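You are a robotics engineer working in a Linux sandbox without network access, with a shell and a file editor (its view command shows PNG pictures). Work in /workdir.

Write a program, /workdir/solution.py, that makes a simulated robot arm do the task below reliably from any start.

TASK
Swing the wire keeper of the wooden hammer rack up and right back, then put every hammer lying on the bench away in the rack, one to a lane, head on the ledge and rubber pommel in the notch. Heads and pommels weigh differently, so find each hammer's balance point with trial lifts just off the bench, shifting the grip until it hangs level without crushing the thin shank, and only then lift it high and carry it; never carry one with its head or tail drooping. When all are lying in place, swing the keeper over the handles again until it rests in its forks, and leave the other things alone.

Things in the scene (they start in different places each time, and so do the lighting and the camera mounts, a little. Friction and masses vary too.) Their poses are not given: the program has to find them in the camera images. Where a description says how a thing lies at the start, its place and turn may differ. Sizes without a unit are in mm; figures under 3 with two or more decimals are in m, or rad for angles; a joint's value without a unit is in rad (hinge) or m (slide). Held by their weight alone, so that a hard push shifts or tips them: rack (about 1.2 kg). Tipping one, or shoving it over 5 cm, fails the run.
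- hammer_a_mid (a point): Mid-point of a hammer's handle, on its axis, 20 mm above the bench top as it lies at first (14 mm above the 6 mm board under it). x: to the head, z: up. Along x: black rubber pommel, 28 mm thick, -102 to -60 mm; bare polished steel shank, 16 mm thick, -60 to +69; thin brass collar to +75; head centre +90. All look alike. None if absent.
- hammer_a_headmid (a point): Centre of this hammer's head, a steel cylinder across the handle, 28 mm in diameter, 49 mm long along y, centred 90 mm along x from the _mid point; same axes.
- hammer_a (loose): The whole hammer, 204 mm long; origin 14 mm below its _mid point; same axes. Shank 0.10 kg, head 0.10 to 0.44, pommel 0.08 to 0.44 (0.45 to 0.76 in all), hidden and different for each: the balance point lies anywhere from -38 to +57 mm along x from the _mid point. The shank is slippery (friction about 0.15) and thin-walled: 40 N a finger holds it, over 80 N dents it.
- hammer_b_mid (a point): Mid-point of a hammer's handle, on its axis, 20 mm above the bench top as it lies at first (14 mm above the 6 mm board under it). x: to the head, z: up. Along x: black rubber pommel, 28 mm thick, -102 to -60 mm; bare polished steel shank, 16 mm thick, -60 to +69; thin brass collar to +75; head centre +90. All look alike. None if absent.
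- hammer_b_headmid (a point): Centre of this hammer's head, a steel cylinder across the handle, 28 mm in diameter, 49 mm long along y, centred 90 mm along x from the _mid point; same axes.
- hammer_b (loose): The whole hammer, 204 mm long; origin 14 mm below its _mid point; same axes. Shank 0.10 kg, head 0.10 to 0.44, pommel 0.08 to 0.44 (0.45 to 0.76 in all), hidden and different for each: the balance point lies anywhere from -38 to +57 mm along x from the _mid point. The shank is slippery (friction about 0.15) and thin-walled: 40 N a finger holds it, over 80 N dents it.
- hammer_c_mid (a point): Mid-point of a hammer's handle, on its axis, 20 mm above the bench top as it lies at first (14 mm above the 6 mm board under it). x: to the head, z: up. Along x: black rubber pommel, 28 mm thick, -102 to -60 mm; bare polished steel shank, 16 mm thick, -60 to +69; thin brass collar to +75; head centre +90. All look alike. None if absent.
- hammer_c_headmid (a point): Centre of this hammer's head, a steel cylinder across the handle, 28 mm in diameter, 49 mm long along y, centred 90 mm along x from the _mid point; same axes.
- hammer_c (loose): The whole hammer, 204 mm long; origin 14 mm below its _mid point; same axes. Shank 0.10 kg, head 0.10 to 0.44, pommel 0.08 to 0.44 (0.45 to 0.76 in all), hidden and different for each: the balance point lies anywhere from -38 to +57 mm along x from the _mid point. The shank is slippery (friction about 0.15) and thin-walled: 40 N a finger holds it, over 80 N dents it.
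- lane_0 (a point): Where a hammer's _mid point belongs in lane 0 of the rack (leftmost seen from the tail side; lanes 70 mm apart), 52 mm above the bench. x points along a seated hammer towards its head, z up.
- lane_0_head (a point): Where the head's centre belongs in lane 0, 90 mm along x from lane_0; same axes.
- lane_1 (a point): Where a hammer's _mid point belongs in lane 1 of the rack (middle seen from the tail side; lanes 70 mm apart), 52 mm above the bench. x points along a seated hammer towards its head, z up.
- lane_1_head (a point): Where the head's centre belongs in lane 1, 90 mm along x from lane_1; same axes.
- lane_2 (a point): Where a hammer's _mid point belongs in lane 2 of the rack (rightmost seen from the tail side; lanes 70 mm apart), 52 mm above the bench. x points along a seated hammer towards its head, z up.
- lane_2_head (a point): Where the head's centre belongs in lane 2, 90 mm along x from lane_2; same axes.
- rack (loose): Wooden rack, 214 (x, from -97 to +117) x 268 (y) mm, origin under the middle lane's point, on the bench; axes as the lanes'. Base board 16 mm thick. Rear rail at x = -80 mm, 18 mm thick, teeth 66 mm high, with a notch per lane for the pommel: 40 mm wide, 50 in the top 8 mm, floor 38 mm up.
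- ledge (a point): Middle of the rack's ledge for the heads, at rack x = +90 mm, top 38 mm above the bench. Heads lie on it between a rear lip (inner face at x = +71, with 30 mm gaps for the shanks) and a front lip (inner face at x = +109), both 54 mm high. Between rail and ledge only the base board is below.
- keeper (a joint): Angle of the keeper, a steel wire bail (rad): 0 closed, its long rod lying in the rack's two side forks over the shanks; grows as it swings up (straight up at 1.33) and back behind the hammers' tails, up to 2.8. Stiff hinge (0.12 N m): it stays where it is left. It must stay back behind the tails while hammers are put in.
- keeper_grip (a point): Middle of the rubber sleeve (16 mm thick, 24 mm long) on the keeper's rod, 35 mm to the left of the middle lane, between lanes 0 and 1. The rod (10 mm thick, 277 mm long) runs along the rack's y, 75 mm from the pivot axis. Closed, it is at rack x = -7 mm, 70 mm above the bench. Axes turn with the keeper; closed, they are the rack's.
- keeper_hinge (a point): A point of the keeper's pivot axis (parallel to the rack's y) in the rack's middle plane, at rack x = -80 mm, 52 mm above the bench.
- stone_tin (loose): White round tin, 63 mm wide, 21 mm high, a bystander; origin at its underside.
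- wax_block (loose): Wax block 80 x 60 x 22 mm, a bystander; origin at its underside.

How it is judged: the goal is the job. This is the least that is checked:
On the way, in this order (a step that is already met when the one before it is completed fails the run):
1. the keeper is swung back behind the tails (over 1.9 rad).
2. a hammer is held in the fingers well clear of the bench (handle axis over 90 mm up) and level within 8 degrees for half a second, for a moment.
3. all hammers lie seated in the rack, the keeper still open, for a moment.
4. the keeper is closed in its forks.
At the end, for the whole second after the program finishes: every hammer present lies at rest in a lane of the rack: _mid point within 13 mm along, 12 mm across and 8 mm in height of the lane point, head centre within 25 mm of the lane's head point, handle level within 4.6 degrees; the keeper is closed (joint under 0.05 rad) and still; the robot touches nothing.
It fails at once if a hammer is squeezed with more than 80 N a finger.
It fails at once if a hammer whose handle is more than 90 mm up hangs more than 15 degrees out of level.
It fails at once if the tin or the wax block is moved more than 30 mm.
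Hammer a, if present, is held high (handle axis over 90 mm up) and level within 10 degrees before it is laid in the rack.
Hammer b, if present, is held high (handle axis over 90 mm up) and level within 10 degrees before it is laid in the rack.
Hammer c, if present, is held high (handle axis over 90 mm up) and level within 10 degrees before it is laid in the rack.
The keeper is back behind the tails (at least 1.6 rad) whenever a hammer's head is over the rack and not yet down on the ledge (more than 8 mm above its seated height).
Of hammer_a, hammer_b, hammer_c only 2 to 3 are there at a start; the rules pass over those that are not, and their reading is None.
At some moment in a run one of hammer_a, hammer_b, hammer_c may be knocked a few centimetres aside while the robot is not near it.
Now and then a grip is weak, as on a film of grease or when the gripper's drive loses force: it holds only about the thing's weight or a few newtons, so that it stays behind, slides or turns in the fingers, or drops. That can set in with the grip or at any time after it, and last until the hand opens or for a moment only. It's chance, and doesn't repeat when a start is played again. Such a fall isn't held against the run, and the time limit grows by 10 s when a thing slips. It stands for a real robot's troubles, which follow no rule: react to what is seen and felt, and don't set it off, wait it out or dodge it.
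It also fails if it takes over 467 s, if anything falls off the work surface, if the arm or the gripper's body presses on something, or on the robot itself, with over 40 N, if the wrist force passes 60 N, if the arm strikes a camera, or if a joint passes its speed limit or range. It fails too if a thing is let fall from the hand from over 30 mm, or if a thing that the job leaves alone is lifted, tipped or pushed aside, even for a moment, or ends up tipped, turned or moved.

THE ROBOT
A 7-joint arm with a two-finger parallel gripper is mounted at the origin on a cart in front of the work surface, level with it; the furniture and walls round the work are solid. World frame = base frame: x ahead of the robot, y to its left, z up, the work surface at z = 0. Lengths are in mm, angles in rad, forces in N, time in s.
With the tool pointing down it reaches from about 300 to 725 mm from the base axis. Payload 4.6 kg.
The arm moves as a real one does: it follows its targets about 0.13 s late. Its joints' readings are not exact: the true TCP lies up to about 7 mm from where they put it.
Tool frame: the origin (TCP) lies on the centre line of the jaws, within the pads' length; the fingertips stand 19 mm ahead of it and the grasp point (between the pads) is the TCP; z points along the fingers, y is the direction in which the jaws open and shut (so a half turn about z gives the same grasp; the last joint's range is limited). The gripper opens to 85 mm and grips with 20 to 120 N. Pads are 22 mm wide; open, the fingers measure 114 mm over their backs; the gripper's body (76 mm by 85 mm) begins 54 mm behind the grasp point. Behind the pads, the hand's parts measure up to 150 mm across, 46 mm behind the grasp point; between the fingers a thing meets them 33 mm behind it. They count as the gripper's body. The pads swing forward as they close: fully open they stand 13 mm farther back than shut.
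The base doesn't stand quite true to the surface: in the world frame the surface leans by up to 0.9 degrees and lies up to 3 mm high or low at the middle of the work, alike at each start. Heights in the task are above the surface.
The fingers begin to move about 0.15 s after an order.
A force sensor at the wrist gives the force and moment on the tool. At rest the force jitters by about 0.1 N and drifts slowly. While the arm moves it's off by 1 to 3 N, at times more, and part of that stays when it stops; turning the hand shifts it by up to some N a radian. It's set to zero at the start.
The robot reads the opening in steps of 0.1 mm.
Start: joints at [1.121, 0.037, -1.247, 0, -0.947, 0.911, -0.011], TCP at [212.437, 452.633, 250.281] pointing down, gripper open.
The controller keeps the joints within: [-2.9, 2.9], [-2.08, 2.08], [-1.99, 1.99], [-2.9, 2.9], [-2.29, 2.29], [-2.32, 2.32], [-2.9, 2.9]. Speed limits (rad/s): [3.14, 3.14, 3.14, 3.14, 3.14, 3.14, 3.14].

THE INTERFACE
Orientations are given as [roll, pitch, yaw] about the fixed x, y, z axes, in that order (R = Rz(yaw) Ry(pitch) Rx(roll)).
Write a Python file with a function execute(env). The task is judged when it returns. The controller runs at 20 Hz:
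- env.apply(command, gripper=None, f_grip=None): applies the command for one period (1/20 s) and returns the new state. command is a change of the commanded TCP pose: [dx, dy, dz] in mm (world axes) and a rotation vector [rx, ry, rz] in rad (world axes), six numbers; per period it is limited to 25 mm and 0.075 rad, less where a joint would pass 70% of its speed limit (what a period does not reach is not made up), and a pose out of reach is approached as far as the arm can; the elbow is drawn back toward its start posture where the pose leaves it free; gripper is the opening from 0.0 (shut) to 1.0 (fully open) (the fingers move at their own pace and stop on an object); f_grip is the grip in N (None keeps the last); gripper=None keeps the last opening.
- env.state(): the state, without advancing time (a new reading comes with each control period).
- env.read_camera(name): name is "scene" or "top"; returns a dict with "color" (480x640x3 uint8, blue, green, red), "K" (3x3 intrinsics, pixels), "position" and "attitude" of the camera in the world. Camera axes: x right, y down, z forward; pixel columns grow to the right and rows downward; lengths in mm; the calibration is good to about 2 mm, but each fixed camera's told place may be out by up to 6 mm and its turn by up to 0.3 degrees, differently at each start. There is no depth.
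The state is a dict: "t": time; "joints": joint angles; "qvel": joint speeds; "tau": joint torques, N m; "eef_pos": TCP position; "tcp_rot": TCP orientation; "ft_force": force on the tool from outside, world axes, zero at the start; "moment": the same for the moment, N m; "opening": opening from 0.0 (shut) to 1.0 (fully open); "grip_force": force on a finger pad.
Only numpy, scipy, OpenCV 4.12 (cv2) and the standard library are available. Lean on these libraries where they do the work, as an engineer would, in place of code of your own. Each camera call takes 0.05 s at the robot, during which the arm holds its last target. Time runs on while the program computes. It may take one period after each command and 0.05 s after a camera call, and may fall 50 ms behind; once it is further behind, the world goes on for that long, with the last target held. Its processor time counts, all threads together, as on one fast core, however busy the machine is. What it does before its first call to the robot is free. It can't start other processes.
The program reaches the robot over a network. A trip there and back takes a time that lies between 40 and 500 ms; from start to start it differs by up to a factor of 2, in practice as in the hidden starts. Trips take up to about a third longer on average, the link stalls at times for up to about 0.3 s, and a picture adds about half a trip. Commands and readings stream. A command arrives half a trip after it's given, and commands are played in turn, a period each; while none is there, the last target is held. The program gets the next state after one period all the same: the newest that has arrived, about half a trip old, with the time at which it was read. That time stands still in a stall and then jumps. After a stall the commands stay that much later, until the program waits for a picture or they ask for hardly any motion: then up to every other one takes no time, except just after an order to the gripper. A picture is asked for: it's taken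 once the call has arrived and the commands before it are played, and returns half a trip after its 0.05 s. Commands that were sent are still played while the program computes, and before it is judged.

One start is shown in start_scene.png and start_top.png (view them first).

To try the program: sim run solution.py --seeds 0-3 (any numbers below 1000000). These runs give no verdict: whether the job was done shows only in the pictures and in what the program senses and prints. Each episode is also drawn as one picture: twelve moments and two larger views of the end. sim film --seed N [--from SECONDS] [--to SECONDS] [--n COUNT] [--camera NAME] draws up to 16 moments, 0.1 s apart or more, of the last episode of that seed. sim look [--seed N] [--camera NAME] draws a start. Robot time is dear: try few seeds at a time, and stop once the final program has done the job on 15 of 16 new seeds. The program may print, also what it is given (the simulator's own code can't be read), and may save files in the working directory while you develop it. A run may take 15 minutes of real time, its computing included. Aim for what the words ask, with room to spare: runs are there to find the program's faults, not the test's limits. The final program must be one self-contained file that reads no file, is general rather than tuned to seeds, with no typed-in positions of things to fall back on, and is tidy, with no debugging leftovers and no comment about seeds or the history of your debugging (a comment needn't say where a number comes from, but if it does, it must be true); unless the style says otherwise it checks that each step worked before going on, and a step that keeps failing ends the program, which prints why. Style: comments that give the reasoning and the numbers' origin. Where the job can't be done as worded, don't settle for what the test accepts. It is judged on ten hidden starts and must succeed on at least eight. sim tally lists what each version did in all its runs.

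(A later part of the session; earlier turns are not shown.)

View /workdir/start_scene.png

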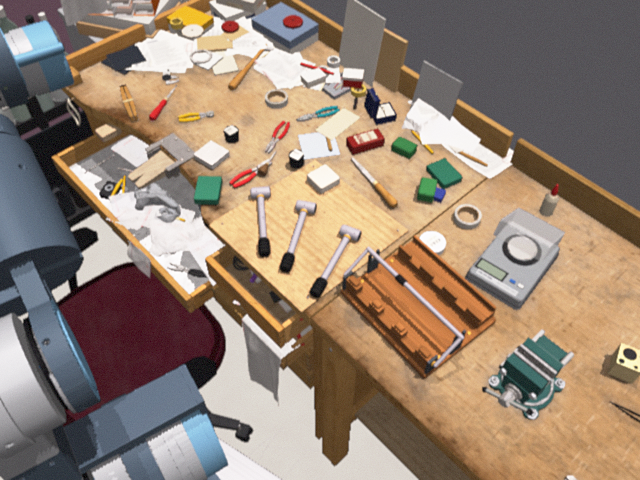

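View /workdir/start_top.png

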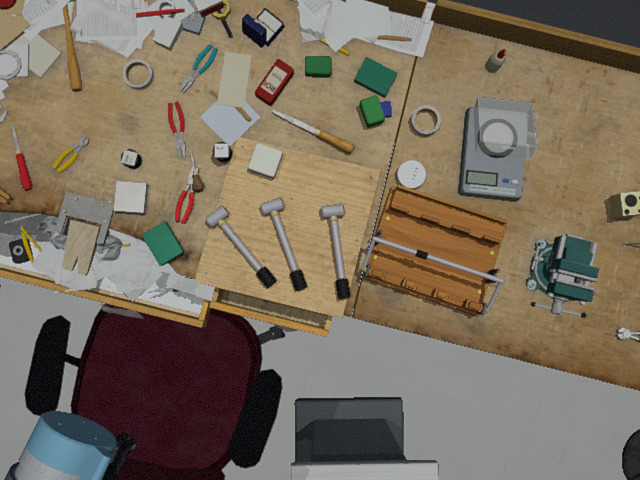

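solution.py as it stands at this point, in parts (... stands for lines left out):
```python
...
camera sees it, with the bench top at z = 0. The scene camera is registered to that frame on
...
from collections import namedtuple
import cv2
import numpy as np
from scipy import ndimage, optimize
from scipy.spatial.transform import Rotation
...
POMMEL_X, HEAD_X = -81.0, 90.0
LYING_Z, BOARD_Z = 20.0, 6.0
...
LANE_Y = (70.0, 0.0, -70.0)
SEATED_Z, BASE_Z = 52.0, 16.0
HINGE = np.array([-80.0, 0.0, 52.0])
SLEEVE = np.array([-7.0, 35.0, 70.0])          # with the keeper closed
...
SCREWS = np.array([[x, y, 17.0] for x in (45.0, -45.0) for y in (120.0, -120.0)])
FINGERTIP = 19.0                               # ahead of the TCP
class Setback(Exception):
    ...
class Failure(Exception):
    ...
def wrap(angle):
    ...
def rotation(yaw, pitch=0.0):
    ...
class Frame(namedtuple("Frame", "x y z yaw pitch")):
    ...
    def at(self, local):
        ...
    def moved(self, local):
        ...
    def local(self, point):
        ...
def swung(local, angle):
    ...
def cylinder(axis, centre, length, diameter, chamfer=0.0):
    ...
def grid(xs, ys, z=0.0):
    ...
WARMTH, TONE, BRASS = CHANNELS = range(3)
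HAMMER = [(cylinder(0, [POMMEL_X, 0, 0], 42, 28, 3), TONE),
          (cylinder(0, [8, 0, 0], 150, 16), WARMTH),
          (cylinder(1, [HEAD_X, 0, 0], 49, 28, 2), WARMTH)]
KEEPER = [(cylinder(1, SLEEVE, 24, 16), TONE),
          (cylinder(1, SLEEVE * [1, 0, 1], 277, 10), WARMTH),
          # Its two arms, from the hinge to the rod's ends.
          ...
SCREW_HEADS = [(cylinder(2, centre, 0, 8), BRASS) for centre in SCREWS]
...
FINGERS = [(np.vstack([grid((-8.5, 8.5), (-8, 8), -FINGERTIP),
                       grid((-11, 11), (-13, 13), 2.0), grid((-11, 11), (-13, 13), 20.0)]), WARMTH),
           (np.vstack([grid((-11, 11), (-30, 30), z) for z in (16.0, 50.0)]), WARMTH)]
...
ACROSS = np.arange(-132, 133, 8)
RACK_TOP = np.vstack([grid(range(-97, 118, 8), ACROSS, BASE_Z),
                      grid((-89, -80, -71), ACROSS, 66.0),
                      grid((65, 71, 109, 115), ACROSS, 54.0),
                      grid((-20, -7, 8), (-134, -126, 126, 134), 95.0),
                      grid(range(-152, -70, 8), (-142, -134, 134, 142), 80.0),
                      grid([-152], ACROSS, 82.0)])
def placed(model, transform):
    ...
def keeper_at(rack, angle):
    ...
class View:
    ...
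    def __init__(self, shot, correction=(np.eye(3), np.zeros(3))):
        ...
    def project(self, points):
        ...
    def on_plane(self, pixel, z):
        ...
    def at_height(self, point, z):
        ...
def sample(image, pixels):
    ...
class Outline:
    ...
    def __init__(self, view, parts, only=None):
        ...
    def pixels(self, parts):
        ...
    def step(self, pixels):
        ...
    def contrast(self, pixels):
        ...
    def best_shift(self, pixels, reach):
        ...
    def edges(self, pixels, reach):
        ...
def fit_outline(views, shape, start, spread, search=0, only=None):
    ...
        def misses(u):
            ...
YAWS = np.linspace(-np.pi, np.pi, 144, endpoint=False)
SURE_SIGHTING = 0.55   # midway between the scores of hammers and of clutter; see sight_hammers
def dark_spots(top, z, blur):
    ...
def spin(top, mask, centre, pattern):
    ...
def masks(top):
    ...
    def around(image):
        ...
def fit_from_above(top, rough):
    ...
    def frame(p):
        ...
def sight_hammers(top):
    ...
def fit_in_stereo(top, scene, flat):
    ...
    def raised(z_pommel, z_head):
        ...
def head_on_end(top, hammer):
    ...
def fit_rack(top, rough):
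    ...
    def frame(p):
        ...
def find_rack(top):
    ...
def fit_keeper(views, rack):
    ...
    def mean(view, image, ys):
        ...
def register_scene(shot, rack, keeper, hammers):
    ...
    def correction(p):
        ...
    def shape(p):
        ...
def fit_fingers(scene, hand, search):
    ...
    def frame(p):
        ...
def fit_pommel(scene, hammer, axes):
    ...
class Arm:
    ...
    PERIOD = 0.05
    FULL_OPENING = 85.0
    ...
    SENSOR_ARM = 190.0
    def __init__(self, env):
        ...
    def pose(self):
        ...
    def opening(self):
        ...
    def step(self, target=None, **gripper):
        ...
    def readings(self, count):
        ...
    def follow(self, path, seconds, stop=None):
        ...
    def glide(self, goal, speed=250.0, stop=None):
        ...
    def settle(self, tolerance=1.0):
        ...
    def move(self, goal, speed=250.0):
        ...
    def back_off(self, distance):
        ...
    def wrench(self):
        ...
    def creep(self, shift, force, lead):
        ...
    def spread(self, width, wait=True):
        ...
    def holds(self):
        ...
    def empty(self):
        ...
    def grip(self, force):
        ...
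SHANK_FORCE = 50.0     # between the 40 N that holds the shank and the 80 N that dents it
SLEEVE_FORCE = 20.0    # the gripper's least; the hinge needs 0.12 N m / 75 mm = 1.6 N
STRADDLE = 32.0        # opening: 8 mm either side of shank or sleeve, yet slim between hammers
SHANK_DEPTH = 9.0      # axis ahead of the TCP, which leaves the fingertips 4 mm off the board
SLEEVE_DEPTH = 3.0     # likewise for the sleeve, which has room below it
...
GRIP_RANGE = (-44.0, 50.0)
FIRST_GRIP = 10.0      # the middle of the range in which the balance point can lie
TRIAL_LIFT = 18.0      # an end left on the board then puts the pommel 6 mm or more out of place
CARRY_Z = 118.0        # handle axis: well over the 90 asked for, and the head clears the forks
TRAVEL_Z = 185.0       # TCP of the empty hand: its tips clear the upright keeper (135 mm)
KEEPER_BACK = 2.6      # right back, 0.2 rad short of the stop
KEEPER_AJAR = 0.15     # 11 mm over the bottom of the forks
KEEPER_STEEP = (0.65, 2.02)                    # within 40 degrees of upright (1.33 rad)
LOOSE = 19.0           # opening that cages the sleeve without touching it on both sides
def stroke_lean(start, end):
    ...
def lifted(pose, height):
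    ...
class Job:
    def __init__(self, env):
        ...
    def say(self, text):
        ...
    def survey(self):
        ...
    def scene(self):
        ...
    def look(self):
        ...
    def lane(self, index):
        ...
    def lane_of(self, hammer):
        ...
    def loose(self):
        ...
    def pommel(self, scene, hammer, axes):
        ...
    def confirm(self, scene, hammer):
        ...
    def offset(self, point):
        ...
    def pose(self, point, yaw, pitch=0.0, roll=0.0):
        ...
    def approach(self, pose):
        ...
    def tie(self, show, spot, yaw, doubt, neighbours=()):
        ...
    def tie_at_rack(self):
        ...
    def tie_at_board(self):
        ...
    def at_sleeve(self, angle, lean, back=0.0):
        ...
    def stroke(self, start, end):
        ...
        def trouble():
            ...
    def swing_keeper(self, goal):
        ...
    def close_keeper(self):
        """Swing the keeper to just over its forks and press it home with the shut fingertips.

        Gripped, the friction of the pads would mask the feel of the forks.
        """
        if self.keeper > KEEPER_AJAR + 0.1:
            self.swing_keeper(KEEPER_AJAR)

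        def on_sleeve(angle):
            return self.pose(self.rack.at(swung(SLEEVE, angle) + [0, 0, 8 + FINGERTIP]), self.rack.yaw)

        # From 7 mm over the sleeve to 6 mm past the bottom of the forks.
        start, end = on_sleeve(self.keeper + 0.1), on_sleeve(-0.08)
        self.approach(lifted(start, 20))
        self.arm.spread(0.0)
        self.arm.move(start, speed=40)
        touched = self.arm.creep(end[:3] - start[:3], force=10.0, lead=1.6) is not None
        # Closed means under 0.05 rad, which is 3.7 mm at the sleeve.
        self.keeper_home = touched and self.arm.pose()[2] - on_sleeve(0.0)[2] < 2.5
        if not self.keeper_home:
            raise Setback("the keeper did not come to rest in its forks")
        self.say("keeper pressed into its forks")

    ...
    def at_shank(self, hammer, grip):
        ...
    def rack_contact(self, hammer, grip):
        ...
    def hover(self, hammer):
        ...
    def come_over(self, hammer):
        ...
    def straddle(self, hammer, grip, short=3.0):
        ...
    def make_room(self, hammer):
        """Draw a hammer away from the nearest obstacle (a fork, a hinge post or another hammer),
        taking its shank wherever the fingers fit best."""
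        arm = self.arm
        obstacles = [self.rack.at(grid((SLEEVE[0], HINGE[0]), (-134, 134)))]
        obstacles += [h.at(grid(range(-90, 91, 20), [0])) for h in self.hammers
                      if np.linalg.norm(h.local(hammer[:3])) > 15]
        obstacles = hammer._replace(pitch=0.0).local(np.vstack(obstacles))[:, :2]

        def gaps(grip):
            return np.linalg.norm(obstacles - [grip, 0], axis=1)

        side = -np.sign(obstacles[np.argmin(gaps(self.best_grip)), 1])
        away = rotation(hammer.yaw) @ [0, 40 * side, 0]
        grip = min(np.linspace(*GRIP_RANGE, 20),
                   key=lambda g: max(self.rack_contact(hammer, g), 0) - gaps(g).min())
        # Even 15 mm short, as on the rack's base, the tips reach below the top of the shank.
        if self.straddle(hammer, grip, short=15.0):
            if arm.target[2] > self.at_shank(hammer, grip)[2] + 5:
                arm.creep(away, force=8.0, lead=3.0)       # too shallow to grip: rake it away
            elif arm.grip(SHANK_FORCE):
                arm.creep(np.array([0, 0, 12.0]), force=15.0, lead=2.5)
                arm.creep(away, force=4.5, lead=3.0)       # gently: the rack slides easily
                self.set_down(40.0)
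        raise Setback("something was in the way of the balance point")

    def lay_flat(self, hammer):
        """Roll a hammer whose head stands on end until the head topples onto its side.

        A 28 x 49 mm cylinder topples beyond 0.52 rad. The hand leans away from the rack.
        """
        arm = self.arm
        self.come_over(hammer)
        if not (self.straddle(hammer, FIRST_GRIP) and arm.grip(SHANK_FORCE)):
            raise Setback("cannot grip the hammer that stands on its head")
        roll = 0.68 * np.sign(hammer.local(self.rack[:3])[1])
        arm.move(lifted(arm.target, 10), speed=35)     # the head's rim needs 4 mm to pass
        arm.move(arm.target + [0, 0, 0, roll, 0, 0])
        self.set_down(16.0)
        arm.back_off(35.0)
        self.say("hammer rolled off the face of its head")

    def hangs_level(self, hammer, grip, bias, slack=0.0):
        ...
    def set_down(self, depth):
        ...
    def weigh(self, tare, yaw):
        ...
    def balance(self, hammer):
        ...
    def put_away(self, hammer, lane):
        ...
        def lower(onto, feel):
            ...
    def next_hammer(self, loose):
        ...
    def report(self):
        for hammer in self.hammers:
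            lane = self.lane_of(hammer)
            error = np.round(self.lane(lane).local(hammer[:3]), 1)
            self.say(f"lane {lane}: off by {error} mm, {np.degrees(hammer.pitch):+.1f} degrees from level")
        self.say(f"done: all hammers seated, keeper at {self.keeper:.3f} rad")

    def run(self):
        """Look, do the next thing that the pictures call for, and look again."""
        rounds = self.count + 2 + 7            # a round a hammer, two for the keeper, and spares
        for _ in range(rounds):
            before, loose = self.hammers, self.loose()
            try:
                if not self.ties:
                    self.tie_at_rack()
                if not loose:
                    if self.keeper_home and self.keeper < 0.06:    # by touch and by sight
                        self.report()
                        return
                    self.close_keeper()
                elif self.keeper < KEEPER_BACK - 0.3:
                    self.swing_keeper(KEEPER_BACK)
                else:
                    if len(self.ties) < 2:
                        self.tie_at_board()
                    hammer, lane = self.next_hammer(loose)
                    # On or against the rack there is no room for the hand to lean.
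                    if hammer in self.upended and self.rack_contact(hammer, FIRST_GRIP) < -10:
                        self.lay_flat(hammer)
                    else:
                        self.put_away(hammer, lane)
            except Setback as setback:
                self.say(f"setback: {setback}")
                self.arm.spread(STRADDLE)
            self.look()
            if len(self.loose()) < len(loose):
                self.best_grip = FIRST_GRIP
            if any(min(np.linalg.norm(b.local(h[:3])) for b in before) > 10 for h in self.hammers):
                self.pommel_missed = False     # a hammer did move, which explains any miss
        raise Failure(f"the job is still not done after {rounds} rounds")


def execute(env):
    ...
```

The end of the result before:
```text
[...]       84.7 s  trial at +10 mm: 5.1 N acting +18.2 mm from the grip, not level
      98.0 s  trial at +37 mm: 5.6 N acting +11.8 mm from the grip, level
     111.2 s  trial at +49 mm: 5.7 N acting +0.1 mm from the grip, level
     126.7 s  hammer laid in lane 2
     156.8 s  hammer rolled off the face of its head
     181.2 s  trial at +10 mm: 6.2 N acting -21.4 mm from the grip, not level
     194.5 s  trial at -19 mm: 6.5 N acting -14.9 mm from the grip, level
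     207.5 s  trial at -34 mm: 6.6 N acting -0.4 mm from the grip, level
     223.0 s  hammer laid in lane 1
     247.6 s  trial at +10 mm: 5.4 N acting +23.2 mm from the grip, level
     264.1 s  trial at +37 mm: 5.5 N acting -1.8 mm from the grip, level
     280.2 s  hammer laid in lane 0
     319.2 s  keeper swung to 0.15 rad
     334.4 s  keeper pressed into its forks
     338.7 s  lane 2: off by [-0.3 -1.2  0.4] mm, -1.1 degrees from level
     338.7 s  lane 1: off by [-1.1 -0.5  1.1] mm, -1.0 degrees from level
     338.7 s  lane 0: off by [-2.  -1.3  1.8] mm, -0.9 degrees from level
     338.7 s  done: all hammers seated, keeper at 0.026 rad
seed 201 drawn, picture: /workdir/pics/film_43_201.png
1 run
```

```bash
cd /workdir; python3 - <<'E'
s=open('solution.py').read()
a='''        if not (self.straddle(hammer, FIRST_GRIP) and arm.grip(SHANK_FORCE)):
            raise Setback("cannot grip the hammer that stands on its head")
'''
assert a in s
s=s.replace(a,'''        if not self.straddle(hammer, FIRST_GRIP):
            self.make_room(hammer)
        if not arm.grip(SHANK_FORCE):
            raise Setback("the shank is not between the fingers")
''').replace('"something was in the way of the balance point"','"something was in the way of the fingers"')
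open('solution.py','w').write(s)
E
md5sum solution.py; sim run solution.py --seeds 300-303 > v2.txt; grep -v "tied\|swung\|pressed\|printed" v2.txt
```

```text
614727194607ab2fb47dad6e3d5403fe  solution.py
seed 300: ran (257.2 s, 1.89 s of it while the program computed)
  peaks (forces smoothed over 0.04 s; joint_speed as a share of its limit): {'wrist_N': 30.38, 'joint_speed': 0.45}
       0.0 s  3 hammers, keeper at 0.26 rad
      75.7 s  trial at +10 mm: 6.4 N acting +19.0 mm from the grip, not level
      87.6 s  trial at +36 mm: 6.7 N acting +4.7 mm from the grip, level
      99.2 s  trial at +41 mm: 6.7 N acting -0.2 mm from the grip, level
     113.5 s  hammer laid in lane 2
     137.1 s  trial at +10 mm: 6.9 N acting -31.6 mm from the grip, not level
     149.4 s  trial at -28 mm: 6.9 N acting -0.1 mm from the grip, level
     163.7 s  hammer laid in lane 1
     186.1 s  trial at +10 mm: 6.0 N acting +0.4 mm from the grip, level
     200.5 s  hammer laid in lane 0
     254.0 s  lane 1: off by [ 1.4 -0.1  0.2] mm, -1.0 degrees from level
     254.0 s  lane 2: off by [ 1.  -0.3  0.1] mm, -1.1 degrees from level
     254.0 s  lane 0: off by [ 0.2 -0.7  0.6] mm, -0.7 degrees from level
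     254.0 s  done: all hammers seated, keeper at 0.014 rad
seed 301: ran (289.05 s, 2.49 s of it while the program computed)
  peaks (forces smoothed over 0.04 s; joint_speed as a share of its limit): {'wrist_N': 31.97, 'joint_speed': 0.42}
       0.0 s  3 hammers, keeper at 0.17 rad
      81.8 s  trial at +10 mm: 5.7 N acting +28.7 mm from the grip, not level
      94.7 s  trial at +46 mm: 5.8 N acting -3.4 mm from the grip, level
     110.1 s  hammer laid in lane 2
     134.6 s  trial at +10 mm: 6.5 N acting -32.1 mm from the grip, not level
     147.6 s  trial at -29 mm: 7.5 N acting +2.6 mm from the grip, level
     163.2 s  hammer laid in lane 1
     187.4 s  trial at +9 mm: 6.1 N acting +16.4 mm from the grip, not level
     200.5 s  trial at +31 mm: 6.1 N acting -5.1 mm from the grip, level
     212.5 s  trial at +26 mm: 6.1 N acting +0.6 mm from the grip, level
     228.6 s  hammer laid in lane 0
     285.7 s  lane 0: off by [-2.3 -1.1  2. ] mm, -0.8 degrees from level
     285.7 s  lane 1: off by [-0.5 -0.5  1.6] mm, -0.9 degrees from level
     285.7 s  lane 2: off by [-0.  -1.3  1.6] mm, -0.6 degrees from level
     285.7 s  done: all hammers seated, keeper at 0.006 rad
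seed 302: ran (243.14 s, 1.4 s of it while the program computed)
  peaks (forces smoothed over 0.04 s; joint_speed as a share of its limit): {'wrist_N': 31.46, 'joint_speed': 0.46}
       0.0 s  2 hammers, keeper at 0.14 rad
      83.7 s  trial at +10 mm: 5.1 N acting -18.3 mm from the grip, not level
      97.4 s  trial at -15 mm: 6.3 N acting -26.6 mm from the grip, level
     110.9 s  trial at -42 mm: 6.3 N acting +0.5 mm from the grip, level
     126.6 s  hammer laid in lane 1
     151.5 s  trial at +10 mm: 5.2 N acting +15.9 mm from the grip, level
     164.9 s  trial at +26 mm: 5.2 N acting +0.3 mm from the grip, level
     181.1 s  hammer laid in lane 0
     239.7 s  lane 1: off by [-0.5  0.7  0. ] mm, -0.9 degrees from level
     239.7 s  lane 0: off by [-1.3 -0.1  0.6] mm, -0.8 degrees from level
     239.7 s  done: all hammers seated, keeper at 0.045 rad
seed 303: ran (254.39 s, 2.42 s of it while the program computed)
  peaks (forces smoothed over 0.04 s; joint_speed as a share of its limit): {'wrist_N': 28.51, 'joint_speed': 0.47}
       0.0 s  3 hammers, keeper at 0.17 rad
      71.9 s  trial at +10 mm: 6.3 N acting +26.5 mm from the grip, not level
      83.0 s  trial at +44 mm: 6.1 N acting -2.2 mm from the grip, level
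      96.5 s  hammer laid in lane 2
     118.8 s  trial at +10 mm: 6.1 N acting -29.9 mm from the grip, not level
     130.1 s  trial at -27 mm: 6.4 N acting -5.0 mm from the grip, level
     140.7 s  trial at -32 mm: 6.5 N acting -0.2 mm from the grip, level
     153.9 s  hammer laid in lane 1
     175.2 s  trial at +10 mm: 6.2 N acting +8.1 mm from the grip, level
     186.1 s  trial at +18 mm: 6.1 N acting -0.6 mm from the grip, level
     200.2 s  hammer laid in lane 0
     251.4 s  lane 0: off by [ 2.6 -0.6 -0.4] mm, -0.3 degrees from level
     251.4 s  lane 2: off by [ 2.2 -0.1 -1.6] mm, -0.9 degrees from level
     251.4 s  lane 1: off by [ 1.4  0.5 -0.6] mm, -0.8 degrees from level
     251.4 s  done: all hammers seated, keeper at 0.021 rad
seed 300 drawn, picture: /workdir/pics/film_47_300.png
seed 301 drawn, picture: /workdir/pics/film_47_301.png
seed 302 drawn, picture: /workdir/pics/film_47_302.png
seed 303 drawn, picture: /workdir/pics/film_47_303.png
4 run
```

```bash
cd /workdir; python3 - <<'E'
def sub(s,a,b):
    assert s.count(a)==1,a
    return s.replace(a,b)
s=open('solution.py').read()
s=sub(s,'''        # Closed means under 0.05 rad, which is 3.7 mm at the sleeve.
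        self.keeper_home = touched and self.arm.pose()[2] - on_sleeve(0.0)[2] < 2.5
''','''        # Closed means under 0.05 rad, 3.7 mm at the sleeve. Pressed home it was measured to
        # read 1.4 mm low, so this admits 2.4 mm.
        height = self.arm.pose()[2] - on_sleeve(0.0)[2]
        self.keeper_home = touched and height < 1.0
''')
s=sub(s,'self.say("keeper pressed into its forks")','self.say(f"keeper pressed into its forks, felt at {height:+.1f} mm")')
s=sub(s,'''                    if self.keeper_home and self.keeper < 0.06:    # by touch and by sight
''','''                    # Near the forks the sleeve moves towards the cameras, which can then only
                    # tell that it has not sprung back; the touch is the finer check.
                    if self.keeper_home and self.keeper < 0.1:
''')
s=sub(s,"keeper at {self.keeper:.3f} rad","keeper seen at {self.keeper:.2f} rad")
open('solution.py','w').write(s)
E
md5sum solution.py; sim run solution.py --seeds 302 | tail -7;  sim run solution.py --seeds 400-403 > v3.txt; grep -v "tied\|swung\|printed" v3.txt
```

```text
73af199e00a7d3ce0485c2955b139e10  solution.py
     219.1 s  keeper swung to 0.15 rad
     235.2 s  keeper pressed into its forks, felt at -1.5 mm
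     239.7 s  lane 0: off by [-1.1 -0.2  0.4] mm, -0.9 degrees from level
     239.7 s  lane 1: off by [-0.7  0.8  0. ] mm, -1.0 degrees from level
     239.7 s  done: all hammers seated, keeper seen at 0.04 rad
seed 302 drawn, picture: /workdir/pics/film_48_302.png
1 run
seed 400: ran (319.29 s, 2.33 s of it while the program computed)
  peaks (forces smoothed over 0.04 s; joint_speed as a share of its limit): {'wrist_N': 31.05, 'joint_speed': 0.43}
       0.0 s  3 hammers, keeper at 0.38 rad
      86.0 s  trial at +10 mm: 5.5 N acting +15.2 mm from the grip, not level
      99.9 s  trial at +34 mm: 5.9 N acting +12.7 mm from the grip, level
     113.5 s  trial at +46 mm: 6.1 N acting -0.4 mm from the grip, level
     129.7 s  hammer laid in lane 2
     155.8 s  trial at +10 mm: 6.3 N acting -35.5 mm from the grip, not level
     169.9 s  trial at -32 mm: 8.5 N acting -5.6 mm from the grip, level
     183.2 s  trial at -39 mm: 7.5 N acting -0.7 mm from the grip, level
     199.3 s  hammer laid in lane 1
     225.1 s  trial at +10 mm: 6.7 N acting +4.3 mm from the grip, level
     238.6 s  trial at +14 mm: 6.8 N acting -0.5 mm from the grip, level
     255.3 s  hammer laid in lane 0
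     311.4 s  keeper pressed into its forks, felt at -1.4 mm
     315.6 s  lane 2: off by [ 0.5 -0.4  1.3] mm, -0.9 degrees from level
     315.6 s  lane 1: off by [0.4 0.  1.7] mm, -0.9 degrees from level
     315.6 s  lane 0: off by [-0.6 -0.7  1.7] mm, -0.8 degrees from level
     315.6 s  done: all hammers seated, keeper seen at 0.01 rad
seed 401: ran (266.57 s, 1.88 s of it while the program computed)
  peaks (forces smoothed over 0.04 s; joint_speed as a share of its limit): {'wrist_N': 29.77, 'joint_speed': 0.43}
       0.0 s  3 hammers, keeper at 0.26 rad
      74.1 s  trial at +10 mm: 5.7 N acting +27.9 mm from the grip, not level
      85.4 s  trial at +46 mm: 6.4 N acting +0.4 mm from the grip, level
      98.9 s  hammer laid in lane 2
     121.5 s  trial at +10 mm: 6.1 N acting -32.8 mm from the grip, not level
     133.2 s  trial at -30 mm: 6.3 N acting +4.2 mm from the grip, level
     144.1 s  trial at -26 mm: 6.3 N acting +0.4 mm from the grip, level
     157.3 s  hammer laid in lane 1
     179.2 s  trial at +9 mm: 6.1 N acting +25.5 mm from the grip, not level
     196.5 s  trial at +40 mm: 6.3 N acting -3.6 mm from the grip, level
     210.3 s  hammer laid in lane 0
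     259.4 s  keeper pressed into its forks, felt at -1.4 mm
     263.6 s  lane 2: off by [ 0.4 -0.7 -0.6] mm, -0.8 degrees from level
     263.6 s  lane 1: off by [ 0.1 -0.2  0.7] mm, -0.5 degrees from level
     263.6 s  lane 0: off by [-1.4 -1.4  2. ] mm, -0.4 degrees from level
     263.6 s  done: all hammers seated, keeper seen at 0.01 rad
seed 402: ran (222.97 s, 1.28 s of it while the program computed)
  peaks (forces smoothed over 0.04 s; joint_speed as a share of its limit): {'wrist_N': 27.48, 'joint_speed': 0.45}
       0.0 s  2 hammers, keeper at 0.34 rad
      73.9 s  trial at +10 mm: 4.4 N acting +15.8 mm from the grip, not level
      92.4 s  trial at +35 mm: 6.4 N acting +14.1 mm from the grip, level
     104.0 s  trial at +49 mm: 6.2 N acting +1.0 mm from the grip, level
     118.1 s  hammer laid in lane 1
     141.0 s  trial at +10 mm: 6.3 N acting +24.0 mm from the grip, not level
     152.9 s  trial at +41 mm: 6.3 N acting -2.7 mm from the grip, level
     166.7 s  hammer laid in lane 0
     215.7 s  keeper pressed into its forks, felt at -1.3 mm
     219.9 s  lane 1: off by [-1.6 -1.6  1.7] mm, -0.6 degrees from level
     219.9 s  lane 0: off by [-2.2 -1.9  2.3] mm, -0.5 degrees from level
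     219.9 s  done: all hammers seated, keeper seen at 0.00 rad
seed 403: ran (271.2 s, 1.92 s of it while the program computed)
  peaks (forces smoothed over 0.04 s; joint_speed as a share of its limit): {'wrist_N': 32.04, 'joint_speed': 0.41}
       0.0 s  3 hammers, keeper at 0.23 rad
      75.5 s  trial at +10 mm: 6.4 N acting +24.9 mm from the grip, not level
      86.4 s  trial at +43 mm: 6.5 N acting -5.1 mm from the grip, level
     102.9 s  trial at +38 mm: 6.5 N acting +2.4 mm from the grip, level
     115.6 s  hammer laid in lane 2
     137.4 s  trial at +10 mm: 5.5 N acting -29.5 mm from the grip, not level
     148.5 s  trial at -27 mm: 6.1 N acting -9.1 mm from the grip, level
     158.9 s  trial at -36 mm: 5.9 N acting +1.5 mm from the grip, level
     172.3 s  hammer laid in lane 1
     193.6 s  trial at +10 mm: 5.4 N acting +12.1 mm from the grip, level
     204.0 s  trial at +22 mm: 5.1 N acting -2.5 mm from the grip, level
     217.5 s  hammer laid in lane 0
     264.3 s  keeper pressed into its forks, felt at -1.5 mm
     268.4 s  lane 2: off by [ 1.1 -0.  -1.2] mm, -0.9 degrees from level
     268.4 s  lane 1: off by [-0.3  0.6  0.1] mm, -0.9 degrees from level
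     268.4 s  lane 0: off by [ 0.2 -0.4  0.5] mm, -0.9 degrees from level
     268.4 s  done: all hammers seated, keeper seen at 0.01 rad
seed 400 drawn, picture: /workdir/pics/film_52_400.png
seed 401 drawn, picture: /workdir/pics/film_52_401.png
seed 402 drawn, picture: /workdir/pics/film_52_402.png
seed 403 drawn, picture: /workdir/pics/film_52_403.png
4 run
```

```bash
cd /workdir; sim run solution.py --seeds 404-407 > v4.txt; sim run solution.py --seeds 408-411 >> v4.txt; grep -v "tied\|swung\|printed\|trial at\|laid\|drawn" v4.txt
```

```text
seed 404: ran (271.85 s, 1.84 s of it while the program computed)
  peaks (forces smoothed over 0.04 s; joint_speed as a share of its limit): {'wrist_N': 31.08, 'joint_speed': 0.44}
       0.0 s  3 hammers, keeper at 0.23 rad
     264.2 s  keeper pressed into its forks, felt at -1.4 mm
     268.6 s  lane 1: off by [ 0.   0.5 -1.2] mm, -1.3 degrees from level
     268.6 s  lane 2: off by [ 0.2 -0.1 -1.8] mm, -1.4 degrees from level
     268.6 s  lane 0: off by [ 0.  -0.2 -0.7] mm, -1.1 degrees from level
     268.6 s  done: all hammers seated, keeper seen at 0.02 rad
seed 405: ran (213.76 s, 1.89 s of it while the program computed)
  peaks (forces smoothed over 0.04 s; joint_speed as a share of its limit): {'wrist_N': 28.64, 'joint_speed': 0.42}
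       0.0 s  2 hammers, keeper at 0.38 rad
      71.2 s  setback: the hammer slipped out in a trial lift
     206.7 s  keeper pressed into its forks, felt at -1.4 mm
     210.8 s  lane 0: off by [-0.7 -0.2 -0.1] mm, -1.1 degrees from level
     210.8 s  lane 1: off by [-1.1 -0.2 -0.2] mm, -1.1 degrees from level
     210.8 s  done: all hammers seated, keeper seen at 0.01 rad
seed 406: ran (232.05 s, 1.67 s of it while the program computed)
  peaks (forces smoothed over 0.04 s; joint_speed as a share of its limit): {'wrist_N': 30.22, 'joint_speed': 0.43}
       0.0 s  2 hammers, keeper at 0.35 rad
     224.5 s  keeper pressed into its forks, felt at -1.4 mm
     228.7 s  lane 1: off by [ 0.4 -0.6  1.5] mm, -0.7 degrees from level
     228.7 s  lane 0: off by [ 1.9 -0.5  1.7] mm, -0.5 degrees from level
     228.7 s  done: all hammers seated, keeper seen at 0.01 rad
seed 407: ran (215.5 s, 1.38 s of it while the program computed)
  peaks (forces smoothed over 0.04 s; joint_speed as a share of its limit): {'wrist_N': 31.94, 'joint_speed': 0.42}
       0.0 s  2 hammers, keeper at 0.17 rad
     208.4 s  keeper pressed into its forks, felt at -1.5 mm
     212.5 s  lane 1: off by [0.2 0.1 0.4] mm, -1.1 degrees from level
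     212.5 s  lane 0: off by [ 0.1 -0.6  0.9] mm, -1.0 degrees from level
     212.5 s  done: all hammers seated, keeper seen at 0.02 rad
4 run
seed 408: ran (239.35 s, 1.23 s of it while the program computed)
  peaks (forces smoothed over 0.04 s; joint_speed as a share of its limit): {'wrist_N': 34.57, 'joint_speed': 0.41}
       0.0 s  2 hammers, keeper at 0.39 rad
     231.6 s  keeper pressed into its forks, felt at -1.4 mm
     235.8 s  lane 1: off by [-0.8 -0.5  1.9] mm, -0.7 degrees from level
     235.8 s  lane 0: off by [ 0.1 -1.2  1.8] mm, -0.5 degrees from level
     235.8 s  done: all hammers seated, keeper seen at 0.01 rad
seed 409: ran (331.85 s, 2.24 s of it while the program computed)
  peaks (forces smoothed over 0.04 s; joint_speed as a share of its limit): {'wrist_N': 31.12, 'joint_speed': 0.43}
       0.0 s  3 hammers, keeper at 0.26 rad
     323.9 s  keeper pressed into its forks, felt at -1.3 mm
     328.3 s  lane 0: off by [-1.3 -0.9  1.5] mm, -0.6 degrees from level
     328.3 s  lane 2: off by [-0.5 -0.7 -1.2] mm, -1.0 degrees from level
     328.3 s  lane 1: off by [-0.9  0.2 -0.2] mm, -0.9 degrees from level
     328.3 s  done: all hammers seated, keeper seen at 0.00 rad
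seed 410: ran (299.84 s, 2.74 s of it while the program computed)
  peaks (forces smoothed over 0.04 s; joint_speed as a share of its limit): {'wrist_N': 31.34, 'joint_speed': 0.45}
       0.0 s  3 hammers, keeper at 0.24 rad
      63.9 s  setback: a hammer is not where it was seen
     292.5 s  keeper pressed into its forks, felt at -1.5 mm
     296.6 s  lane 2: off by [-0.3 -0.6  0.3] mm, -1.0 degrees from level
     296.6 s  lane 1: off by [-1.4 -0.1  0.9] mm, -1.1 degrees from level
     296.6 s  lane 0: off by [-1.2 -0.9  1.3] mm, -1.1 degrees from level
     296.6 s  done: all hammers seated, keeper seen at 0.01 rad
seed 411: ran (260.11 s, 1.48 s of it while the program computed)
  peaks (forces smoothed over 0.04 s; joint_speed as a share of its limit): {'wrist_N': 31.7, 'joint_speed': 0.43}
       0.0 s  2 hammers, keeper at 0.32 rad
     252.3 s  keeper pressed into its forks, felt at -1.3 mm
     256.6 s  lane 0: off by [-0.6 -0.2  1.1] mm, -0.6 degrees from level
     256.6 s  lane 1: off by [ 0.8 -0.5  0.6] mm, -0.6 degrees from level
     256.6 s  done: all hammers seated, keeper seen at 0.01 rad
4 run
```

```bash
cd /workdir; sim run solution.py --seeds 412-415 > v5.txt; grep -v "tied\|swung\|printed\|trial at\|laid\|drawn" v5.txt; md5sum solution.py; sim tally | tail -25; python3 - <<'E'
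import cv2,glob,numpy as np
I=[]
for s in range(400,416):
    im=cv2.imread(sorted(glob.glob(f'pics/film_*_{s}.png'))[-1]);I.append(cv2.resize(im[790:1030,170:520],None,fx=1.35,fy=1.35,interpolation=cv2.INTER_CUBIC))
cv2.imwrite('m.png',np.vstack([np.hstack(I[i:i+4]) for i in range(0,16,4)]))
E
grep -n -i "seed\|print(" solution.py; awk 'length>108' solution.py
```

View /workdir/m.png

```text
seed 412: ran (386.43 s, 2.57 s of it while the program computed)
  peaks (forces smoothed over 0.04 s; joint_speed as a share of its limit): {'wrist_N': 32.02, 'joint_speed': 0.41}
       0.0 s  3 hammers, keeper at 0.25 rad
     118.3 s  setback: the hammer slipped out in a trial lift
     378.7 s  keeper pressed into its forks, felt at -1.3 mm
     382.9 s  lane 2: off by [-0.6 -0.8  0.1] mm, -1.0 degrees from level
     382.9 s  lane 0: off by [-1.3 -1.3  1.6] mm, -0.9 degrees from level
     382.9 s  lane 1: off by [-0.9 -0.3  1. ] mm, -0.9 degrees from level
     382.9 s  done: all hammers seated, keeper seen at 0.02 rad
seed 413: ran (249.78 s, 2.64 s of it while the program computed)
  peaks (forces smoothed over 0.04 s; joint_speed as a share of its limit): {'wrist_N': 30.01, 'joint_speed': 0.45}
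       0.0 s  3 hammers, keeper at 0.28 rad
     242.8 s  keeper pressed into its forks, felt at -1.3 mm
     246.8 s  lane 2: off by [-0.6 -0.1  0.2] mm, -0.9 degrees from level
     246.8 s  lane 0: off by [-1.5 -0.7  2.2] mm, -0.9 degrees from level
     246.8 s  lane 1: off by [-0.7  0.2  0.9] mm, -0.8 degrees from level
     246.8 s  done: all hammers seated, keeper seen at 0.02 rad
seed 414: ran (235.56 s, 1.63 s of it while the program computed)
  peaks (forces smoothed over 0.04 s; joint_speed as a share of its limit): {'wrist_N': 30.05, 'joint_speed': 0.43}
       0.0 s  2 hammers, keeper at 0.30 rad
     227.8 s  keeper pressed into its forks, felt at -1.3 mm
     232.2 s  lane 0: off by [ 1.3 -0.6 -0.2] mm, -0.8 degrees from level
     232.2 s  lane 1: off by [ 0.5 -0.5 -0.5] mm, -0.9 degrees from level
     232.2 s  done: all hammers seated, keeper seen at 0.02 rad
seed 415: ran (274.59 s, 2.62 s of it while the program computed)
  peaks (forces smoothed over 0.04 s; joint_speed as a share of its limit): {'wrist_N': 29.48, 'joint_speed': 0.43}
       0.0 s  3 hammers, keeper at 0.40 rad
     187.1 s  setback: the hammer slipped out in a trial lift
     267.6 s  keeper pressed into its forks, felt at -1.5 mm
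     271.6 s  lane 0: off by [ 0.8 -0.3  0.1] mm, -0.5 degrees from level
     271.6 s  lane 1: off by [ 0.4  0.8 -0.7] mm, -0.9 degrees from level
     271.6 s  lane 2: off by [ 1.8  0.1 -1.9] mm, -0.9 degrees from level
     271.6 s  done: all hammers seated, keeper seen at 0.01 rad
4 run
73af199e00a7d3ce0485c2955b139e10  solution.py
versions 1-7: 26 runs
version 8, inj.py: 2 runs, on seeds 12-13; peak wrist force 33 N, highest fall 37 mm, largest shift of a thing to be left alone 0 mm
version 9, inj2.py: 2 runs, on seeds 14-15; peak wrist force 29 N, highest fall 71 mm, largest shift of a thing to be left alone 0 mm
version 10, inj2.py: 2 runs, on seeds 14-15; peak wrist force 69 N, highest fall 81 mm, largest shift of a thing to be left alone 0 mm
version 11, inj.py: 1 runs, on seeds 12; peak wrist force 28 N, highest fall 24 mm, largest shift of a thing to be left alone 0 mm
version 12, inj2.py: 1 runs, on seeds 15; peak wrist force 23 N, highest fall 24 mm, largest shift of a thing to be left alone 0 mm
version 13, inj.py: 2 runs, on seeds 12,16; peak wrist force 31 N, highest fall 28 mm, largest shift of a thing to be left alone 0 mm
version 14, inj2.py: 1 runs, on seeds 15; peak wrist force 30 N, highest fall 29 mm, largest shift of a thing to be left alone 0 mm
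version 15, inj2.py: 1 runs, on seeds 15; peak wrist force 27 N, highest fall 14 mm, largest shift of a thing to be left alone 0 mm
version 16, solution.py: 4 runs, on seeds 200-203; peak wrist force 32 N, highest fall 0 mm, largest shift of a thing to be left alone 0 mm
version 17, solution.py: 1 runs, on seeds 201; peak wrist force 32 N, highest fall 7 mm, largest shift of a thing to be left alone 0 mm
version 18, solution.py: 4 runs, on seeds 300-303; peak wrist force 32 N, highest fall 0 mm, largest shift of a thing to be left alone 1 mm
version 19, solution.py as it stands: 17 runs, on seeds 302,400-415; peak wrist force 35 N, highest fall 5 mm, largest shift of a thing to be left alone 1 mm
618:        print(f"{self.arm.state['t']:6.1f} s  {text}")
1113:        print(f"giving up: {failure}")
```

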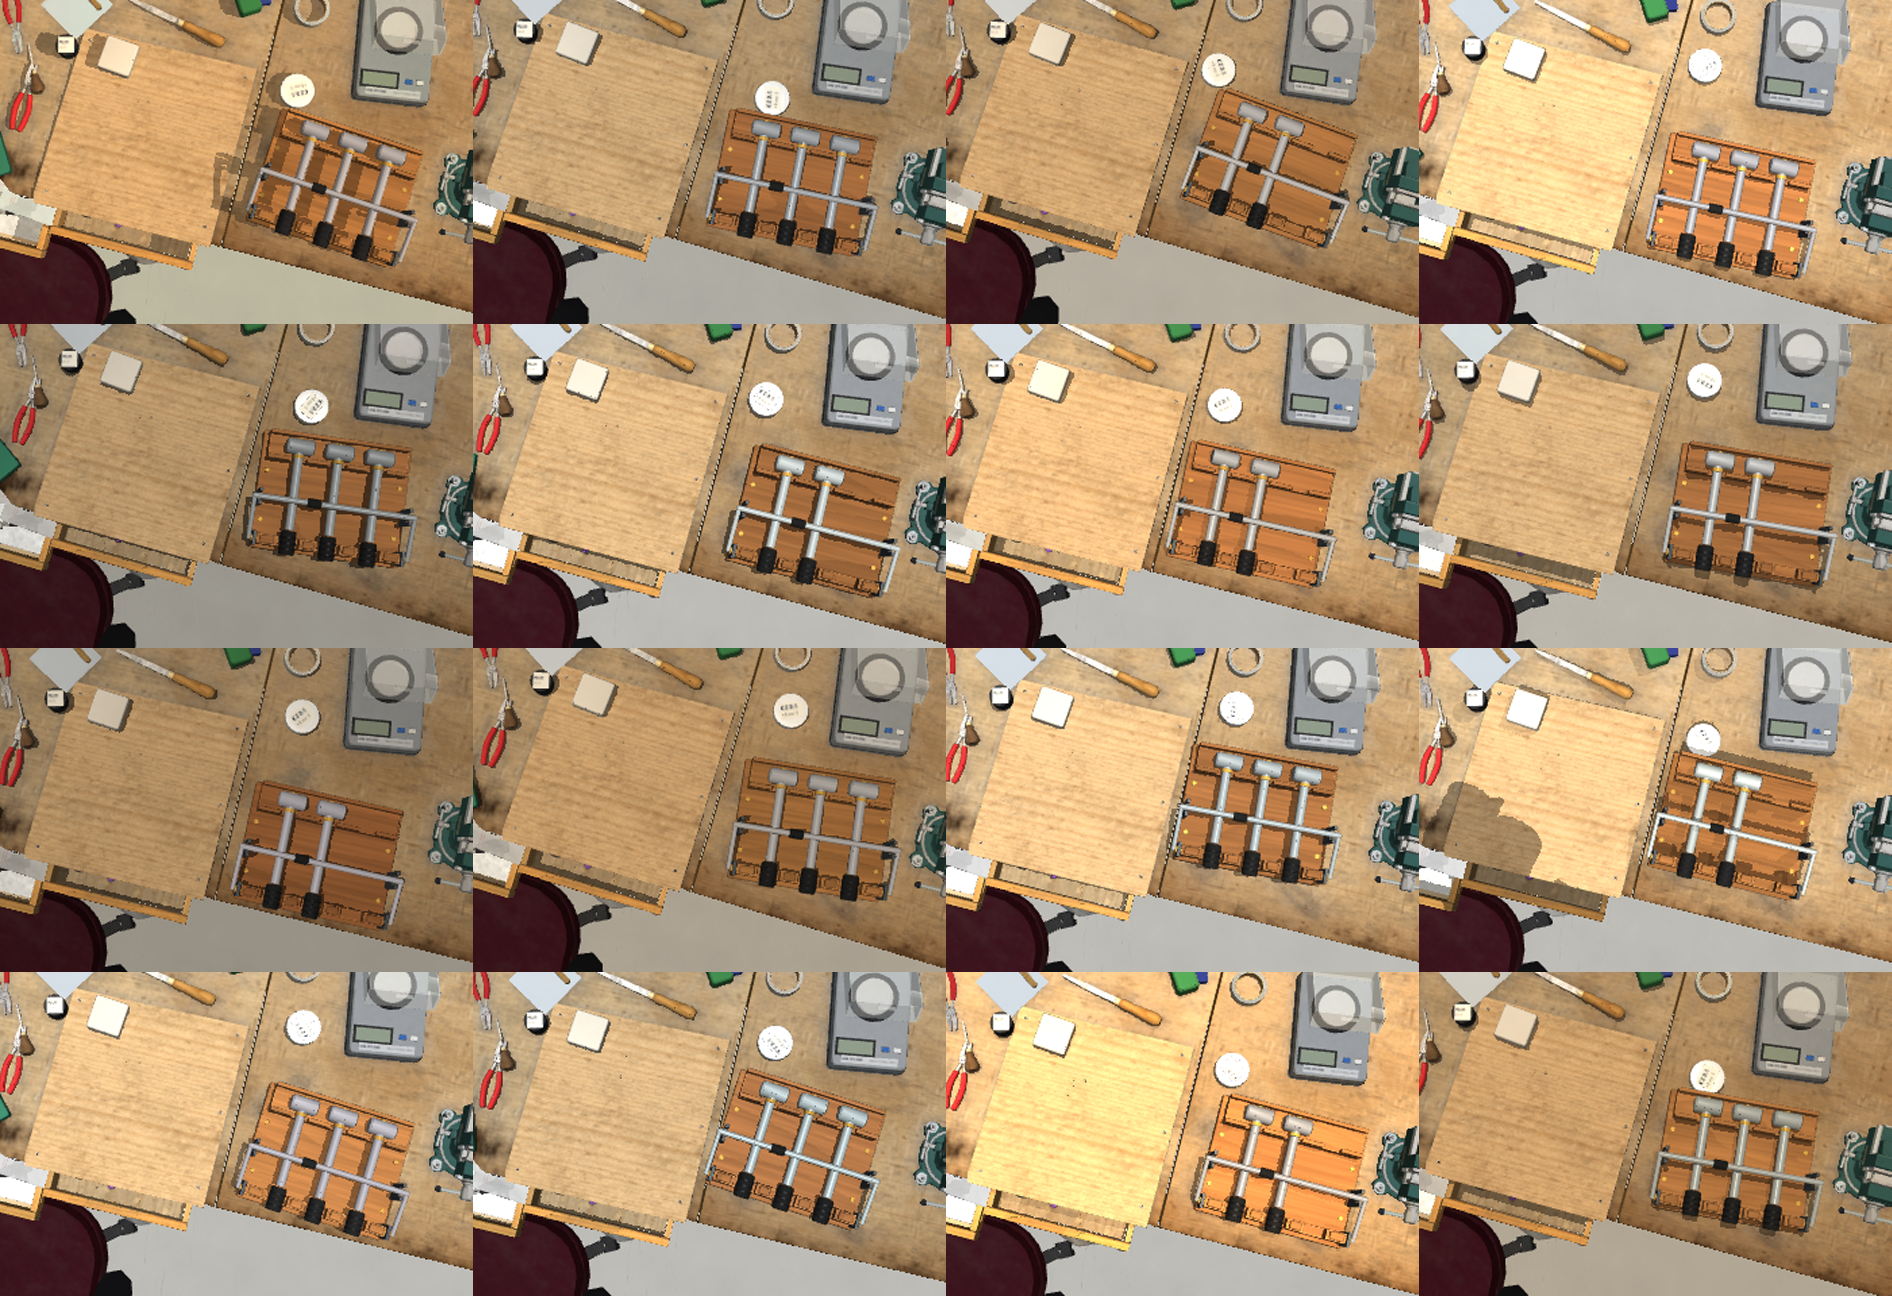

